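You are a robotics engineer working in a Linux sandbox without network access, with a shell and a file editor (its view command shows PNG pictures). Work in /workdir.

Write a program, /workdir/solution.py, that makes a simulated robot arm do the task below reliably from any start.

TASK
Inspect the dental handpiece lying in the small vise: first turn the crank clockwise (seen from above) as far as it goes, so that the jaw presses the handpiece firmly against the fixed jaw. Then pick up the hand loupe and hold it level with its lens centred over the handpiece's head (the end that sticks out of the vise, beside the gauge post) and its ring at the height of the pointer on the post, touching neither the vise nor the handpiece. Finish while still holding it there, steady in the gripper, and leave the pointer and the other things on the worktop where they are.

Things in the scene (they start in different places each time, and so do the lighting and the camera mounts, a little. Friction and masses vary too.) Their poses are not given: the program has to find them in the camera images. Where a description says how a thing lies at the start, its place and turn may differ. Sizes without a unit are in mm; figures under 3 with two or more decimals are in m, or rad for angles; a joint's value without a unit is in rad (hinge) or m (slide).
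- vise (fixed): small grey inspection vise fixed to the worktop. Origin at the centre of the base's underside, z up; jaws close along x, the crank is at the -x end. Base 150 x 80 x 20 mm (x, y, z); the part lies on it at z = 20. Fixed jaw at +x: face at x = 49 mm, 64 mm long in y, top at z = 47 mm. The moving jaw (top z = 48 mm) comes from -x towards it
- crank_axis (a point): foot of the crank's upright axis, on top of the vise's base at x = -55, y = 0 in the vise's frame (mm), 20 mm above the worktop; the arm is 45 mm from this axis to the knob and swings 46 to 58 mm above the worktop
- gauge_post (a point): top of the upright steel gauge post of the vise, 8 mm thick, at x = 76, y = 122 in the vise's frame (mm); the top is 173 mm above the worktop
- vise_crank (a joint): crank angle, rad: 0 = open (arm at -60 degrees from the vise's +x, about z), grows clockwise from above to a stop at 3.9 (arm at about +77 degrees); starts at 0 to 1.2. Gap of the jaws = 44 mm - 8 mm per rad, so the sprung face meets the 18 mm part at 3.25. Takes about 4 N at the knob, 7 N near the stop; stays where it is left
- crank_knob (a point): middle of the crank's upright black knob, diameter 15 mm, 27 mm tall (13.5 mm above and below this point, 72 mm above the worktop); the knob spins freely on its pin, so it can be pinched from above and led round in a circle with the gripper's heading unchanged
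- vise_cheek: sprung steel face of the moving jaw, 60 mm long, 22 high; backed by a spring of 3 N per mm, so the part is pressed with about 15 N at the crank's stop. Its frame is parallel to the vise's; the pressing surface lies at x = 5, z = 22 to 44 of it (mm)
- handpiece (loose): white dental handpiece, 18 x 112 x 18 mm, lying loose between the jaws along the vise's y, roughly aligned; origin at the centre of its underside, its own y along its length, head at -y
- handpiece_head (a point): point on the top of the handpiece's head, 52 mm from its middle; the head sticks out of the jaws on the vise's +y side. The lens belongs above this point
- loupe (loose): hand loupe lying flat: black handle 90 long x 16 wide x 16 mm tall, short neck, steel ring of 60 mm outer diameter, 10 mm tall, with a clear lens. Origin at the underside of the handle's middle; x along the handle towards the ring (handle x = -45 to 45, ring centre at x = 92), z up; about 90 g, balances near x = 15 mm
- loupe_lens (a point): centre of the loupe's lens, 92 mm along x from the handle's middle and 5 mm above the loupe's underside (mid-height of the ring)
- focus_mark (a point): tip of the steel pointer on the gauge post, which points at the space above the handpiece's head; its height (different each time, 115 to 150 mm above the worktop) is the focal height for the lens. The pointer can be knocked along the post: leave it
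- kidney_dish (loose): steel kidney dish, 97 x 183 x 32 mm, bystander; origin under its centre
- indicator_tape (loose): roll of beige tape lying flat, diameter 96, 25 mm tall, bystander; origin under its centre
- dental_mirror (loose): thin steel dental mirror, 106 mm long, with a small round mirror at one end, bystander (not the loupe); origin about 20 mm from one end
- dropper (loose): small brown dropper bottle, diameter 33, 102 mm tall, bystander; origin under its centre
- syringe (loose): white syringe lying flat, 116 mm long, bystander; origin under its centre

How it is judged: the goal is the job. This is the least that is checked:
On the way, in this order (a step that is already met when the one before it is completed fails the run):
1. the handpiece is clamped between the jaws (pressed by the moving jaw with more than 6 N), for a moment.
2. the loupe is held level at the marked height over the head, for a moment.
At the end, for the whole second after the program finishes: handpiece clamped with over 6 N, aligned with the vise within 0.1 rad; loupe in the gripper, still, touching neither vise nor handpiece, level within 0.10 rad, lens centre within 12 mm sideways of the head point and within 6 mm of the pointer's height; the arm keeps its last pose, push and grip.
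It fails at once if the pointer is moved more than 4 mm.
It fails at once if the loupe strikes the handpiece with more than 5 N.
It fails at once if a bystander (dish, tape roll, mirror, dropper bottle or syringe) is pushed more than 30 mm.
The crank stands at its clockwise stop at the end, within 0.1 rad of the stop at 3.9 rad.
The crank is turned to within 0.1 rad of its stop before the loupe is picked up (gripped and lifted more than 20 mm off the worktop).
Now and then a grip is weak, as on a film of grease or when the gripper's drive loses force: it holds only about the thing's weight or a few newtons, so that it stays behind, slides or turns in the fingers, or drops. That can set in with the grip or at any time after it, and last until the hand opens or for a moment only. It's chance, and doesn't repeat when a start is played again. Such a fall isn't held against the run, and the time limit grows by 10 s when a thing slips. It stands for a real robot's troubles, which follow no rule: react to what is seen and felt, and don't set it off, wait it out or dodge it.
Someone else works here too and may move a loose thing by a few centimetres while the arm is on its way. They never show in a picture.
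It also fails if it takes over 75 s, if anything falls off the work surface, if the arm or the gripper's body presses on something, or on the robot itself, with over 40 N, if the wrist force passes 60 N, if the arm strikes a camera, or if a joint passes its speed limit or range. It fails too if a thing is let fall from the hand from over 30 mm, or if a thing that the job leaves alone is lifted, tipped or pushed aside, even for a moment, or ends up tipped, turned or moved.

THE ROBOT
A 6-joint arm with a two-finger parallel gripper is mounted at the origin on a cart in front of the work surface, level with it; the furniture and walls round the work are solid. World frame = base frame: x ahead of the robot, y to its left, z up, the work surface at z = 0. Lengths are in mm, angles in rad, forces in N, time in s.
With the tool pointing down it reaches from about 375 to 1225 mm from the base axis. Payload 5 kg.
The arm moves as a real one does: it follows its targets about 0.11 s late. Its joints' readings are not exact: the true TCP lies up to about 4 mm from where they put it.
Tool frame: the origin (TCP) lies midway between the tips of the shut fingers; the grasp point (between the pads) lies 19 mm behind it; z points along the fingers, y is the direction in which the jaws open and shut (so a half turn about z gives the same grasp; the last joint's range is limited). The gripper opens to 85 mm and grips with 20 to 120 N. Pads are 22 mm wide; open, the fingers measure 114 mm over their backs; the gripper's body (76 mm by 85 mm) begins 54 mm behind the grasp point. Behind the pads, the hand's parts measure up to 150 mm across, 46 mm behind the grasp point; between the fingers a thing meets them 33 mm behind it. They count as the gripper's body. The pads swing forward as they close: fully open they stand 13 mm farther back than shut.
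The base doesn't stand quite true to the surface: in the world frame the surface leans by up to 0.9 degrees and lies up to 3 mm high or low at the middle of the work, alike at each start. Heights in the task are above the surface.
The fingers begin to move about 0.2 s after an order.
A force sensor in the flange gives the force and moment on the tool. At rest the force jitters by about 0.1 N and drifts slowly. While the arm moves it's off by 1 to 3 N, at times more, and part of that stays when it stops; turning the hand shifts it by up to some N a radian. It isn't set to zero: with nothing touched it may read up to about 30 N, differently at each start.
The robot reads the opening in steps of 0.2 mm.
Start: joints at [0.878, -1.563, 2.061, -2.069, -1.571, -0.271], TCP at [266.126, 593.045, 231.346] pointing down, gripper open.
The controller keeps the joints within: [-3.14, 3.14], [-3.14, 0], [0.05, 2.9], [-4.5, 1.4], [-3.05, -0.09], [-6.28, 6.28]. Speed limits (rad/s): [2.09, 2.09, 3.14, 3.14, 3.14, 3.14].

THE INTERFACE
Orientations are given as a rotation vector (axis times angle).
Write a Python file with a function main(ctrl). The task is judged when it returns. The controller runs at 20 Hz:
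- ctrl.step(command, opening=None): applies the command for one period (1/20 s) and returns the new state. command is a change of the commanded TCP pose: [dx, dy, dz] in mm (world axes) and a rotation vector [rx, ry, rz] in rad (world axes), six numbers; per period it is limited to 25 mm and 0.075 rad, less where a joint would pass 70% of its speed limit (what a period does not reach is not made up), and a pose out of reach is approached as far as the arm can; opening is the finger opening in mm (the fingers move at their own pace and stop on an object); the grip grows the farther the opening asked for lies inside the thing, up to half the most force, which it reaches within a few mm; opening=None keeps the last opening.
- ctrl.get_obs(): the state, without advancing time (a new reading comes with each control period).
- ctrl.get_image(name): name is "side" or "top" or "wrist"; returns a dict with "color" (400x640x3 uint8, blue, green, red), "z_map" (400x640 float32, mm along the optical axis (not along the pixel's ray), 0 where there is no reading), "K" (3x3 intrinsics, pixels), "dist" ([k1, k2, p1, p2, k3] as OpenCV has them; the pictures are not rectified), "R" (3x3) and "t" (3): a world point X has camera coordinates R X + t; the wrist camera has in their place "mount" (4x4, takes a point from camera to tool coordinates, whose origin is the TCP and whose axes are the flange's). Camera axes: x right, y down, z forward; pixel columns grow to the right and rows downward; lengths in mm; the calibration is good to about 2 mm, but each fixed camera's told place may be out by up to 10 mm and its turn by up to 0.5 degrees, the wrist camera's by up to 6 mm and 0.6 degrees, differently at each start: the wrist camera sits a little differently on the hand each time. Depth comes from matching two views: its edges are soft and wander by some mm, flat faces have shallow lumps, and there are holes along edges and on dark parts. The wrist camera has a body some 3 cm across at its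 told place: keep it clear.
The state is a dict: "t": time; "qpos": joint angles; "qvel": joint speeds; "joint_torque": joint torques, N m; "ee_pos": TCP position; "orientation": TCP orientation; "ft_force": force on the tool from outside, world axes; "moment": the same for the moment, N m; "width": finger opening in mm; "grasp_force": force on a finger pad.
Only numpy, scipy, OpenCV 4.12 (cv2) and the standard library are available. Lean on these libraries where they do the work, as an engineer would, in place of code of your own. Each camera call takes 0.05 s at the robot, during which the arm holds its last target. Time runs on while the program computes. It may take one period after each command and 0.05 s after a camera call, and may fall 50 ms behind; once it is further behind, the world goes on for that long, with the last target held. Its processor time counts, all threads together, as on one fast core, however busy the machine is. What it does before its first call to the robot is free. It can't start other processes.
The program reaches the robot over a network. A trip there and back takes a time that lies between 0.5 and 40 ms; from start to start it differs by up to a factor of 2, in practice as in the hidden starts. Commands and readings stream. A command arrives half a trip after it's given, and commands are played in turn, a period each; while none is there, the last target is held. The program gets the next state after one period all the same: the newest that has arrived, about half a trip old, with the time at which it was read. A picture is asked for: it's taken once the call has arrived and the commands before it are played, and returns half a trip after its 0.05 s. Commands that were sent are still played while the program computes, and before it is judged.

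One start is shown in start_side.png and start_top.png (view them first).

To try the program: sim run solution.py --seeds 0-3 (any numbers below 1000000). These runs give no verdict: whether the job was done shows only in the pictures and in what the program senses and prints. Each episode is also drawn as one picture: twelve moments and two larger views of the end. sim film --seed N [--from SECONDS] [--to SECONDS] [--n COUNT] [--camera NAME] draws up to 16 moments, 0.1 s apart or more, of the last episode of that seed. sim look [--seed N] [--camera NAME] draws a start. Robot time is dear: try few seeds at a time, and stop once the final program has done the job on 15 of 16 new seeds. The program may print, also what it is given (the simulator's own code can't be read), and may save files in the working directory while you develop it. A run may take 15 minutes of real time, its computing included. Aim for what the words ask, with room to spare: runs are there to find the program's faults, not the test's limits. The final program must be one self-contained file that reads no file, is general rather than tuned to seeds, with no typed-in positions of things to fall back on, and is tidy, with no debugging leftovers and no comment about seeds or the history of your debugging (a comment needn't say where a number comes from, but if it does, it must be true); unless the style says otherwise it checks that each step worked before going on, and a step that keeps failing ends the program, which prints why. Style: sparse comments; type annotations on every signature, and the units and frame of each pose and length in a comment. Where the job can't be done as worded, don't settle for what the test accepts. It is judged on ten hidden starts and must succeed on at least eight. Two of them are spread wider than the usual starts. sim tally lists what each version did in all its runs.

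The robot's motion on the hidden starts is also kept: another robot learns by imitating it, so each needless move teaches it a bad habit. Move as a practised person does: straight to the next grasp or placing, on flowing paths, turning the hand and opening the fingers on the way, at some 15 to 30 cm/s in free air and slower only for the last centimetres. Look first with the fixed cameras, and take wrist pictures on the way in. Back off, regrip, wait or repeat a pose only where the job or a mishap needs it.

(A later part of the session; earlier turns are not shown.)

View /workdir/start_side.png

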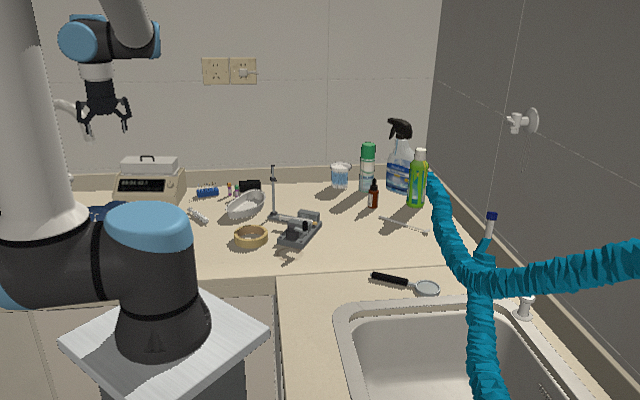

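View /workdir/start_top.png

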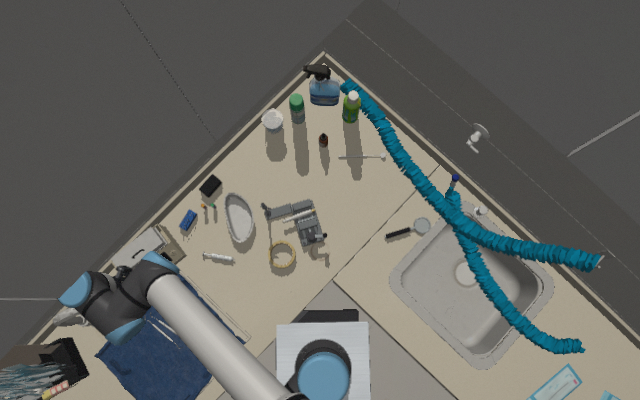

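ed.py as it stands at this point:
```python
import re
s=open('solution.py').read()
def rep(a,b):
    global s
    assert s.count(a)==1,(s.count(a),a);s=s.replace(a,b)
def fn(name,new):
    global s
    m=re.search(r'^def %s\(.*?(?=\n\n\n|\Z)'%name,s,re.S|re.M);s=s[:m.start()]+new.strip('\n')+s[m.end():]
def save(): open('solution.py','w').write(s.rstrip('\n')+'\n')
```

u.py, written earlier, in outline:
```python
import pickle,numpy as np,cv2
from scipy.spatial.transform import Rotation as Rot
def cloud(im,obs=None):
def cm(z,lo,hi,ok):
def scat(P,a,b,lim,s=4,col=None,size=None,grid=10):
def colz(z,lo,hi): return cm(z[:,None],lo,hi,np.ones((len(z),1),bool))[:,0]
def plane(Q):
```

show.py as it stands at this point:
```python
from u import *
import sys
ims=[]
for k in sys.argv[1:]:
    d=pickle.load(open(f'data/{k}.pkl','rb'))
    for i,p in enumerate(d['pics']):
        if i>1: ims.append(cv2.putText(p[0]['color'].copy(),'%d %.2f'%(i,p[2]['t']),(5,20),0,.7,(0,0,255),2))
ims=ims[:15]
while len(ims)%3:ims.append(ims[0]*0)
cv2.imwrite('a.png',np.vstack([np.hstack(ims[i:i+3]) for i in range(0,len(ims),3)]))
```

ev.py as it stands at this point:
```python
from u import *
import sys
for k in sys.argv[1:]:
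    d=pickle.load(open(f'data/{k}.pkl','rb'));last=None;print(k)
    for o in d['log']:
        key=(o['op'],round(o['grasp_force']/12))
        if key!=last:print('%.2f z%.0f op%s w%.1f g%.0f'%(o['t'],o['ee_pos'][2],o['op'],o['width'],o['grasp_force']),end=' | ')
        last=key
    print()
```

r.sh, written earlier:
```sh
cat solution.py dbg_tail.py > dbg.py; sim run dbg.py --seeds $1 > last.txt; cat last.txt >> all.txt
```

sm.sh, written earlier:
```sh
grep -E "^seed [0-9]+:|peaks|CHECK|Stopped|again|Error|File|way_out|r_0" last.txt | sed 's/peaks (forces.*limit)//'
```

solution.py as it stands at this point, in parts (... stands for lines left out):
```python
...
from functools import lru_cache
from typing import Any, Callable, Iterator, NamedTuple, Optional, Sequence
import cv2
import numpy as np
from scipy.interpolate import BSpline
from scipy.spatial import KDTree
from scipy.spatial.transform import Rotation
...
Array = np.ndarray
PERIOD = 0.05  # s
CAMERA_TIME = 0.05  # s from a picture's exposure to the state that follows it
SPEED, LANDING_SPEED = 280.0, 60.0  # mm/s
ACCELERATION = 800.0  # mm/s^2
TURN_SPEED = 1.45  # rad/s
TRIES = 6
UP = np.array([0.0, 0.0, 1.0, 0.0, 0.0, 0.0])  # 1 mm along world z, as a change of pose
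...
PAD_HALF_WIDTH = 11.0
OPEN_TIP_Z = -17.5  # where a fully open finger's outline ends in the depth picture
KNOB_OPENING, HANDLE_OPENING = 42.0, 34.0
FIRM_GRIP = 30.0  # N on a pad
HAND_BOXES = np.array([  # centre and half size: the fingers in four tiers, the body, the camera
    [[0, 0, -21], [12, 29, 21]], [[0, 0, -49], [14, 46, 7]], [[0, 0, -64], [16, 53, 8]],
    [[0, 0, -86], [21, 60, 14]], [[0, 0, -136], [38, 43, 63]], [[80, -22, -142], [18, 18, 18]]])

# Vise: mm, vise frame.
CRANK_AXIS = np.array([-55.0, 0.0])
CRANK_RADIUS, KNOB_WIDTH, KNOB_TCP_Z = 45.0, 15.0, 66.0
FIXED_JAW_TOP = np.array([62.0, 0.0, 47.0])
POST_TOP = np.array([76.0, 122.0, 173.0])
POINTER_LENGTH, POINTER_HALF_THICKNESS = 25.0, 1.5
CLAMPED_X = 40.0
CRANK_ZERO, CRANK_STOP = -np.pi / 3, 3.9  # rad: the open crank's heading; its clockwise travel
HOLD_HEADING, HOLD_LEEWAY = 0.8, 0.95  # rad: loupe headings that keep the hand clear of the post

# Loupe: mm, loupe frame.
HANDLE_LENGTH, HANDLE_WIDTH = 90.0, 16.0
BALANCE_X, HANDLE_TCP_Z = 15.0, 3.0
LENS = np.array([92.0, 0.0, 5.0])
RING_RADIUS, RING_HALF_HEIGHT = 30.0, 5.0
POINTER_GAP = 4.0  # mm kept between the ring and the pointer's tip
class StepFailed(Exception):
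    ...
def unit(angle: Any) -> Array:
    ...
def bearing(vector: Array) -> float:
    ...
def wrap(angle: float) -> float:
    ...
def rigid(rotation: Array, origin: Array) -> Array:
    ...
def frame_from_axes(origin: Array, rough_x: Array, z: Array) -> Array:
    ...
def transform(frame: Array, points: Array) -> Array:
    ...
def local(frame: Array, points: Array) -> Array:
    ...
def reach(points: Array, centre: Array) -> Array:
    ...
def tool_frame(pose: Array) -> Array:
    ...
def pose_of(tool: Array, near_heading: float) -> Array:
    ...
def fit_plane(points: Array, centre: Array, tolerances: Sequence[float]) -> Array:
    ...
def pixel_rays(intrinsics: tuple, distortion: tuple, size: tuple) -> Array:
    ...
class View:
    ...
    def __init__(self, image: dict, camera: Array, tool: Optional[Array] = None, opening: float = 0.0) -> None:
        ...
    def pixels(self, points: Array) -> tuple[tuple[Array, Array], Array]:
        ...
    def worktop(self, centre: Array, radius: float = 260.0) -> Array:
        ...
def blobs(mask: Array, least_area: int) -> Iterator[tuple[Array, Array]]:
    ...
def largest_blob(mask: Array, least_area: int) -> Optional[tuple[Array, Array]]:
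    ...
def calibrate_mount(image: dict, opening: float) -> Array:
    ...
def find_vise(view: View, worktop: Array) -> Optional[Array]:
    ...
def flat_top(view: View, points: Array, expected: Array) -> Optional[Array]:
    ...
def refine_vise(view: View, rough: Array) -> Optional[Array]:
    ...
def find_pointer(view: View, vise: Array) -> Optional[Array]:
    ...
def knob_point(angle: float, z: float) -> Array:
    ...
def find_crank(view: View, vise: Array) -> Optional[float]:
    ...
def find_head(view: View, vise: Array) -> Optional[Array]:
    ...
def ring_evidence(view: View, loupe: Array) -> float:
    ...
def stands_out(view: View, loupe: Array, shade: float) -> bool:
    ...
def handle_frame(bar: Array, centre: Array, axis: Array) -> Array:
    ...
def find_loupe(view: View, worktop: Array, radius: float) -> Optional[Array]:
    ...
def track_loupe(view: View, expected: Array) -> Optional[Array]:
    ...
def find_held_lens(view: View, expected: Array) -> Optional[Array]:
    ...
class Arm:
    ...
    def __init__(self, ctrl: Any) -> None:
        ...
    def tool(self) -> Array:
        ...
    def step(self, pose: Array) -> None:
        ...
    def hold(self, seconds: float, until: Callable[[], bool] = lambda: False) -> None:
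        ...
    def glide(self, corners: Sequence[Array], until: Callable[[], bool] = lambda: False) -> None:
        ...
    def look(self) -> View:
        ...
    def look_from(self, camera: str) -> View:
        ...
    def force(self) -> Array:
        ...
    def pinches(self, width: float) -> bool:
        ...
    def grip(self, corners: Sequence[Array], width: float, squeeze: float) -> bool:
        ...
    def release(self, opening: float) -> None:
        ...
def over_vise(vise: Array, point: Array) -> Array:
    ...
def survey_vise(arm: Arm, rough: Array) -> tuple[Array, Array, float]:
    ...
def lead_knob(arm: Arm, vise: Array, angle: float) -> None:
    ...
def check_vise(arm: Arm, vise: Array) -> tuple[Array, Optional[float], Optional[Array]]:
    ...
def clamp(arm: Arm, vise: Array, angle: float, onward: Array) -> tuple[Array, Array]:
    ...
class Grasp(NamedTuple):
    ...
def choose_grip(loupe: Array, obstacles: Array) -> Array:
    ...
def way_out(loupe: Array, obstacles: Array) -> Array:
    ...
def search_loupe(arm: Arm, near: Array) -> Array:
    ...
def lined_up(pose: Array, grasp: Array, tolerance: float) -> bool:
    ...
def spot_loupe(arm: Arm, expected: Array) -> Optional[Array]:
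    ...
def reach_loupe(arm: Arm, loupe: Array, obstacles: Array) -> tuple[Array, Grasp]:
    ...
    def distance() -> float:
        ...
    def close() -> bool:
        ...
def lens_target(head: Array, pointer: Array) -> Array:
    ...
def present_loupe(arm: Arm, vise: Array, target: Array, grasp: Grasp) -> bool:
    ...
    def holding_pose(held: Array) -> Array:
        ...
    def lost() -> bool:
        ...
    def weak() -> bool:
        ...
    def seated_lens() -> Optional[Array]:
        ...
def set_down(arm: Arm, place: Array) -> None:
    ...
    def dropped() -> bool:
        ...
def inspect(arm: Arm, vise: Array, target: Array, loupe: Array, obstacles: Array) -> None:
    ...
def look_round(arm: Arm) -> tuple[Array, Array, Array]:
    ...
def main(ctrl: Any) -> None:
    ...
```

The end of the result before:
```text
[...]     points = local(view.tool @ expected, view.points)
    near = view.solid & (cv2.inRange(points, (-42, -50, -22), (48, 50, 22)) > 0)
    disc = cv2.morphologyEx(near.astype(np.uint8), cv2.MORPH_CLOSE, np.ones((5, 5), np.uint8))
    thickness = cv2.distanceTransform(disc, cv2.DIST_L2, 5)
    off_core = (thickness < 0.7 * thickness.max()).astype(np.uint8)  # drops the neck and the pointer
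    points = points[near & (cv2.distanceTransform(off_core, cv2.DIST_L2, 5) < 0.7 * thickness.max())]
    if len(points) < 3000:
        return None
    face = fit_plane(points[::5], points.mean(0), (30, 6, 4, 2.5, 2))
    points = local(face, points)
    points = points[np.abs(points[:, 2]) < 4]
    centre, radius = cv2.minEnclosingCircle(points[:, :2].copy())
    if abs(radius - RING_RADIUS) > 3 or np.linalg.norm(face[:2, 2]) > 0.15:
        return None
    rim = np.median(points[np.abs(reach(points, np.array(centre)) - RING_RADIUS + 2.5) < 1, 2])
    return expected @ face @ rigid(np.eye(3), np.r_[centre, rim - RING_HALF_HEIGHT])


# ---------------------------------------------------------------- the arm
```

```bash
cd /workdir; python3 - <<'E'
from ed import *
rep("CLAMPED_X = 40.0","CLAMPED_X = 40.0  # of the handpiece's axis")
save()
E
sh r.sh 100-115; sh sm.sh; grep -c "track_loupe None" last.txt; grep lens_target last.txt
```

```text
seed 100: ran (14.69 s, 0.23 s of it while the program computed)
  : {'wrist_N': 21.69, 'joint_speed': 0.25}
    CHECK lens-target [ 0.02 -0.22 -0.05] tilt [-0.  0.] lens-pointer z 0.0 post [ 75.81 121.8 ] grip 61
    r_0025.842
seed 101: ran (13.46 s, 0.23 s of it while the program computed)
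  : {'wrist_N': 30.45, 'joint_speed': 0.27}
    CHECK lens-target [-0.08 -0.01 -0.09] tilt [-0. -0.] lens-pointer z -0.2 post [ 73.88 122.08] grip 60
    r_0013.912
seed 102: ran (14.89 s, 0.18 s of it while the program computed)
  : {'wrist_N': 31.78, 'joint_speed': 0.58}; upsets: ['loupe was moved 26 mm at 7.9 s']
    8.95 way_out [-41.96  42.89   0.02]
    CHECK lens-target [-0.72  0.37 -2.41] tilt [-0.   -0.02] lens-pointer z -2.4 post [ 77.22 115.66] grip 63
    r_0052.548
seed 103: ran (14.92 s, 0.17 s of it while the program computed)
  : {'wrist_N': 29.02, 'joint_speed': 0.59}; upsets: ['loupe was moved 18 mm at 7.7 s']
    CHECK lens-target [-0.2   0.01 -0.14] tilt [0. 0.] lens-pointer z 0.2 post None grip 60
    r_0016.823
seed 104: ran (14.47 s, 0.23 s of it while the program computed)
  : {'wrist_N': 28.27, 'joint_speed': 0.26}
    CHECK lens-target [-0.11  0.04 -0.16] tilt [ 0. -0.] lens-pointer z -0.3 post [ 75.96 122.34] grip 59
    r_0030.217
seed 105: ran (13.71 s, 0.23 s of it while the program computed)
  : {'wrist_N': 22.31, 'joint_speed': 0.37}; upsets: ['loupe was moved 29 mm at 3.4 s']
    CHECK lens-target [-0.04 -0.08 -0.11] tilt [ 0. -0.] lens-pointer z -0.1 post [ 73.34 122.38] grip 61
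    r_0059.542
seed 106: ran (14.87 s, 0.22 s of it while the program computed)
  : {'wrist_N': 20.03, 'joint_speed': 0.26}
    8.89 way_out [-5.87  8.1   0.08]
    CHECK lens-target [-0.05 -0.08 -0.1 ] tilt [ 0. -0.] lens-pointer z -0.2 post [ 72.94 121.84] grip 59
    r_0013.964
seed 107: ran (15.46 s, 0.16 s of it while the program computed)
  : {'wrist_N': 24.22, 'joint_speed': 0.49}
    9.12 way_out [-50.16  48.82   0.82]
    CHECK lens-target [ 0.16 -0.16 -0.06] tilt [-0.  0.] lens-pointer z 0.2 post [ 77.3  121.15] grip 60
    r_0019.172
seed 108: ran (14.67 s, 0.22 s of it while the program computed)
  : {'wrist_N': 24.79, 'joint_speed': 0.28}; upsets: ['loupe was moved 27 mm at 3.6 s']
    8.53 way_out [-26.8   29.69   0.19]
    CHECK lens-target [-0.13  0.03 -0.13] tilt [-0.  0.] lens-pointer z 0.1 post [ 75.27 121.66] grip 61
    r_0003.941
seed 109: ran (14.62 s, 0.17 s of it while the program computed)
  : {'wrist_N': 27.76, 'joint_speed': 0.41}
    CHECK lens-target [ 0.3  -0.17 -0.09] tilt [-0.  0.] lens-pointer z -0.1 post [ 77.27 121.68] grip 62
    r_0002.445
seed 110: ran (14.83 s, 0.16 s of it while the program computed)
  : {'wrist_N': 26.68, 'joint_speed': 0.27}
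    CHECK lens-target [-0.42  0.   -0.  ] tilt [-0.  0.] lens-pointer z 0.1 post None grip 60
    r_0013.210
seed 111: ran (15.88 s, 0.23 s of it while the program computed)
  : {'wrist_N': 28.01, 'joint_speed': 0.28}
    The loupe is not firm in the fingers: taking it again.
    CHECK lens-target [ 0.08 -0.07 -0.11] tilt [-0.01  0.  ] lens-pointer z -0.6 post None grip 59
    r_0032.116
seed 112: ran (14.69 s, 0.22 s of it while the program computed)
  : {'wrist_N': 24.34, 'joint_speed': 0.38}
    CHECK lens-target [-0.16 -0.05 -0.16] tilt [-0. -0.] lens-pointer z 0.8 post None grip 60
    r_0048.637
seed 113: ran (13.92 s, 0.15 s of it while the program computed)
  : {'wrist_N': 35.17, 'joint_speed': 0.27}
    CHECK lens-target [-0.17  0.03 -0.14] tilt [-0. -0.] lens-pointer z 0.2 post [ 73.49 120.75] grip 59
    r_0002.190
seed 114: ran (13.93 s, 0.16 s of it while the program computed)
  : {'wrist_N': 21.76, 'joint_speed': 0.31}
    CHECK lens-target [ 0.03 -0.58 -0.07] tilt [ 0. -0.] lens-pointer z -0.3 post [ 73.99 118.19] grip 60
    r_0000.834
seed 115: ran (15.72 s, 0.16 s of it while the program computed)
  : {'wrist_N': 26.2, 'joint_speed': 0.43}
    9.32 way_out [-34.97  60.64  -0.29]
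    CHECK lens-target [-0.11 -1.75 -0.3 ] tilt [-0.01  0.  ] lens-pointer z -0.6 post [ 75.77 122.25] grip 60
    r_0016.008
0
    6.36 lens_target (array([ 40.16,  74.12, 122.1 ]), array([0., 0.]))
    6.58 lens_target (array([ 39.04,  76.2 , 123.29]), array([-1.3 , -1.42]))
    6.94 lens_target (array([ 40.34,  72.77, 123.93]), array([0., 0.]))
    6.49 lens_target (array([ 39.89,  69.28, 131.1 ]), array([0., 0.]))
    6.98 lens_target (array([ 39.58,  75.72, 144.22]), array([-0.04, -0.05]))
    6.97 lens_target (array([ 40.06,  69.73, 125.08]), array([0., 0.]))
    6.97 lens_target (array([ 40.67,  70.03, 117.31]), array([0., 0.]))
    6.93 lens_target (array([ 40.74,  68.12, 143.65]), array([0., 0.]))
    6.72 lens_target (array([ 39.32,  68.6 , 136.62]), array([0., 0.]))
    6.89 lens_target (array([ 40.84,  70.25, 150.84]), array([0., 0.]))
    6.78 lens_target (array([ 39.15,  76.09, 131.23]), array([-0.66, -0.74]))
    7.28 lens_target (array([ 40.42,  69.46, 122.6 ]), array([0., 0.]))
    7.03 lens_target (array([ 39.83,  72.31, 140.33]), array([0., 0.]))
    7.04 lens_target (array([ 39.28,  76.03, 139.99]), array([-0.96, -1.05]))
    6.87 lens_target (array([ 40.42,  73.24, 119.03]), array([0., 0.]))
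    7.33 lens_target (array([ 39.77,  69.38, 130.77]), array([0., 0.]))
```

```bash
cd /workdir; grep -A22 -E "^seed (102|115):" last.txt | grep -E "seed|held|choose"; python3 - <<'E'
from u import *
import solution as S
for k in('0052.548','0016.008','0000.834'):
    d=pickle.load(open(f'data/r_{k}.pkl','rb'));o=d['pics'][0][1];p=o['ee_pos'].copy();R=Rot.from_rotvec(o['orientation']);L=d['log']
    for l in L:p+=np.array(l['cmd'][:3]);R=Rot.from_rotvec(l['cmd'][3:])*R
    e=d['pics'][-1][2];print(k,e['ee_pos']-p,(Rot.from_rotvec(e['orientation'])*R.inv()).as_rotvec(),max(np.linalg.norm(l['cmd'][3:]) for l in L),max(np.linalg.norm(l['cmd'][:3]) for l in L))
E
python3 show.py r_0052.548
```

View /workdir/a.png

```text
seed 102: ran (14.89 s, 0.18 s of it while the program computed)
    6.94 choose_grip [15.    0.    7.4   0.   -0.39 -0.  ]
    8.47 choose_grip [15.   0.   5.2  0.  -0.2 -0. ]
    10.83 find_held_lens [ 74.87   0.95 -14.19  -0.    -0.21  -0.  ]
    12.41 find_held_lens [ 74.86   1.08 -14.19  -0.    -0.21  -0.  ]
    Done: handpiece clamped, lens held over its head at 124 mm.
    13.57 find_held_lens [ 75.83   0.37 -12.    -0.    -0.23  -0.01]
seed 103: ran (14.92 s, 0.17 s of it while the program computed)
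seed 115: ran (15.72 s, 0.16 s of it while the program computed)
    7.33 choose_grip [15.    0.    7.4   0.    0.39 -0.  ]
    11.29 find_held_lens [69.04 -0.13 32.34 -0.    0.4   0.01]
    13.27 find_held_lens [69.18  1.03 32.52 -0.    0.4   0.01]
    Done: handpiece clamped, lens held over its head at 131 mm.
    14.41 find_held_lens [69.16  1.64 32.62 -0.    0.4   0.  ]
seed 100 drawn, picture: /workdir/pics/film_68_100.png
seed 101 drawn, picture: /workdir/pics/film_68_101.png
seed 102 drawn, picture: /workdir/pics/film_68_102.png
0052.548 [-0.055  0.018 -0.065] [0. 0. 0.] 0.0725456025478235 13.999999023113396
0016.008 [-0.069  0.02  -0.086] [ 0.  0. -0.] 0.07260553794421755 13.999999906542687
0000.834 [-0.045  0.018 -0.057] [ 0.  0. -0.] 0.040175023611369466 13.999999874949308
```

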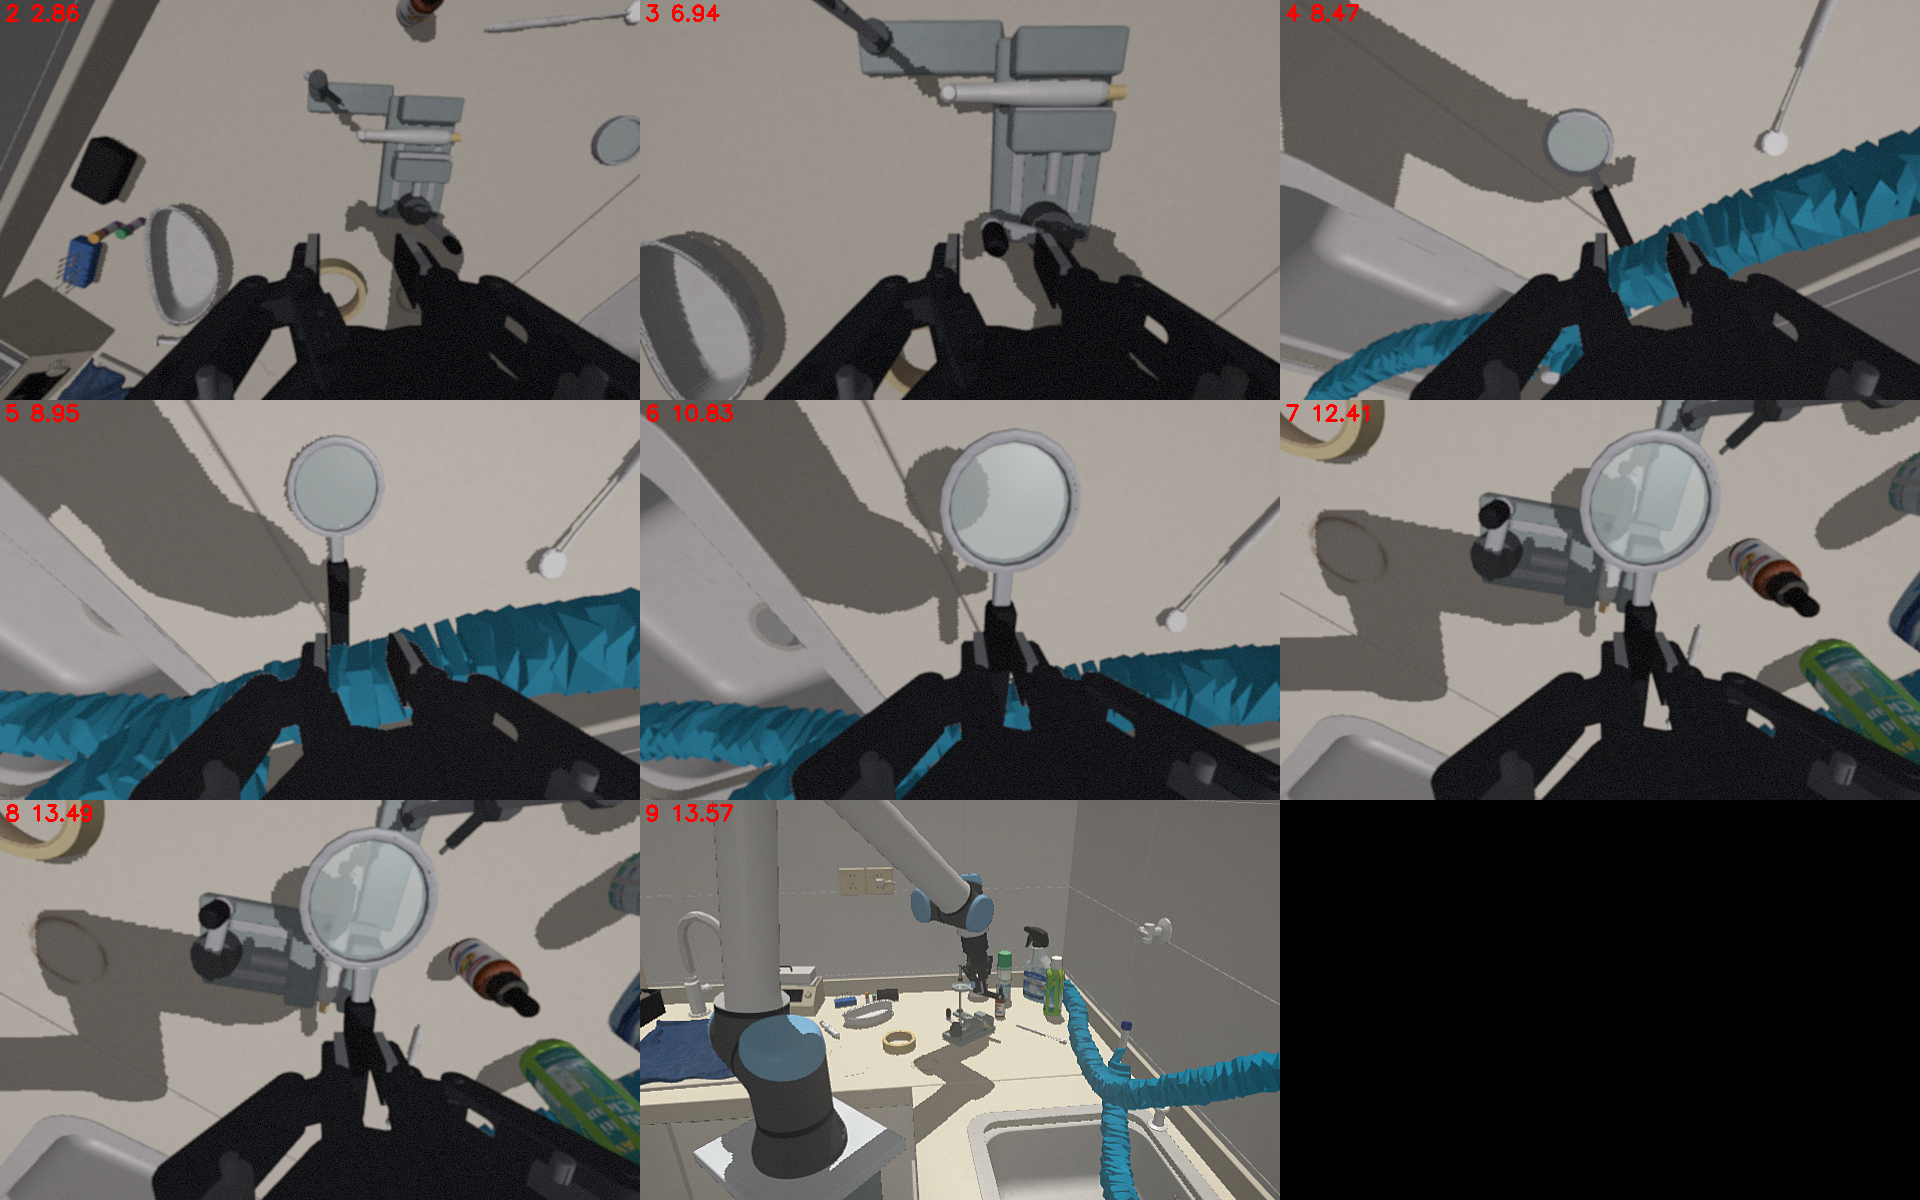

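```bash
cd /workdir; python3 ev.py r_0052.548 r_0016.008 r_0032.116; grep -A1 lead_knob last.txt | grep find_crank | awk '{print $3}' | sort | sed -n '1p;$p'; grep -B1 Done last.txt | grep held | awk '{print $1}' | sort -n | sed -n '1p;$p'; sim run solution.py --seeds 200-203; sim tally | tail -4; cp $(ls -t pics/film_*_200.png | head -1) a.png; grep -nE "seed|pickle|open\(" solution.py
```

```bash
cd /workdir; python3 -c "
import cv2,glob,numpy as np
I=[cv2.imread(glob.glob(f'pics/film_*_{s}.png')[0])[675:] for s in range(200,204)]
cv2.imwrite('a.png',cv2.resize(np.vstack([np.hstack(I[:2]),np.hstack(I[2:])]),None,fx=.8,fy=.8))"
```

View /workdir/a.png

```text
r_0052.548
0.38 z231 op42.0 w85.5 g0 | 3.91 z84 op13.7 w42.0 g0 | 4.31 z68 op13.7 w14.2 g17 | 4.36 z68 op13.7 w14.2 g19 | 6.31 z67 op42.0 w14.2 g21 | 6.51 z68 op42.0 w15.5 g0 | 6.99 z98 op34.0 w42.0 g0 | 9.35 z19 op6.0 w34.0 g0 | 9.70 z5 op6.0 w14.2 g61 | 
r_0016.008
0.34 z231 op42.0 w85.5 g0 | 3.81 z79 op13.7 w42.0 g0 | 4.16 z67 op13.7 w16.4 g10 | 4.21 z67 op13.7 w14.2 g18 | 6.71 z67 op42.0 w14.0 g21 | 6.91 z67 op42.0 w17.8 g0 | 7.38 z98 op34.0 w42.0 g0 | 9.72 z20 op6.0 w34.0 g0 | 10.07 z7 op6.0 w14.0 g61 | 
r_0032.116
0.37 z231 op42.0 w85.5 g0 | 3.85 z83 op13.7 w42.0 g0 | 4.25 z69 op13.7 w14.2 g16 | 4.30 z68 op13.7 w14.0 g18 | 6.65 z68 op42.0 w14.0 g21 | 6.85 z69 op42.0 w15.5 g0 | 7.33 z99 op34.0 w42.0 g0 | 9.24 z22 op6.0 w34.0 g0 | 9.59 z6 op6.0 w14.2 g60 | 9.84 z12 op6.0 w15.3 g20 | 9.89 z18 op6.0 w15.8 g11 | 10.24 z17 op34.0 w15.8 g10 | 10.44 z14 op34.0 w17.1 g0 | 10.78 z14 op6.0 w34.0 g0 | 11.12 z6 op6.0 w14.2 g60 | 
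3.8816270903606993
3.9227962063339348
Done:
13.34
seed 200: ran (14.23 s, 0.13 s of it while the program computed)
  peaks (forces smoothed over 0.04 s; joint_speed as a share of its limit): {'wrist_N': 20.23, 'joint_speed': 0.36}
  printed:
    Done: handpiece clamped, lens held over its head at 128 mm.
seed 201: ran (12.22 s, 0.12 s of it while the program computed)
  peaks (forces smoothed over 0.04 s; joint_speed as a share of its limit): {'wrist_N': 33.83, 'joint_speed': 0.33}
  printed:
    Done: handpiece clamped, lens held over its head at 149 mm.
seed 202: ran (13.41 s, 0.12 s of it while the program computed)
  peaks (forces smoothed over 0.04 s; joint_speed as a share of its limit): {'wrist_N': 29.67, 'joint_speed': 0.45}
  printed:
    Done: handpiece clamped, lens held over its head at 147 mm.
seed 203: ran (15.26 s, 0.13 s of it while the program computed)
  peaks (forces smoothed over 0.04 s; joint_speed as a share of its limit): {'wrist_N': 25.58, 'joint_speed': 0.6}; upsets: ['loupe was moved 23 mm at 8.4 s']
  printed:
    The loupe is not firm in the fingers: taking it again.
    Done: handpiece clamped, lens held over its head at 146 mm.
seed 200 drawn, picture: /workdir/pics/film_72_200.png
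seed 201 drawn, picture: /workdir/pics/film_72_201.png
seed 202 drawn, picture: /workdir/pics/film_72_202.png
seed 203 drawn, picture: /workdir/pics/film_72_203.png
4 run
version 10, fault.py: 1 runs, on seeds 20; peak wrist force 39 N, highest fall 8 mm, largest shift of a thing to be left alone 0 mm
version 11, fault.py: 3 runs, on seeds 22-24; peak wrist force 29 N, highest fall 80 mm, largest shift of a thing to be left alone 0 mm
version 12, dbg.py: 16 runs, on seeds 100-115; peak wrist force 35 N, highest fall 2 mm, largest shift of a thing to be left alone 0 mm
version 13, solution.py as it stands: 4 runs, on seeds 200-203; peak wrist force 34 N, highest fall 4 mm, largest shift of a thing to be left alone 0 mm
```

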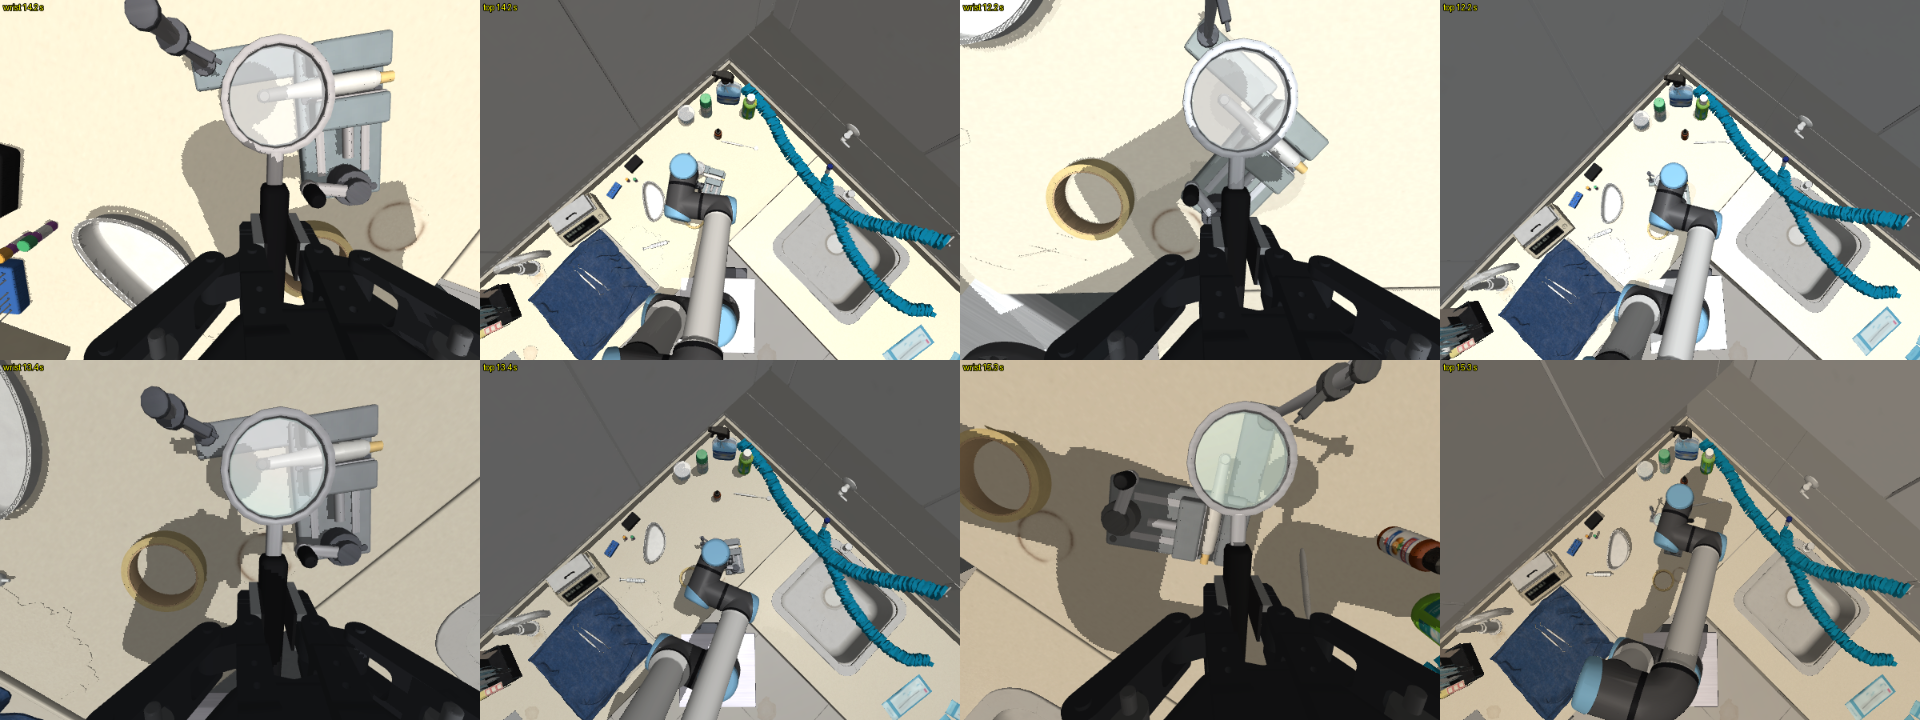

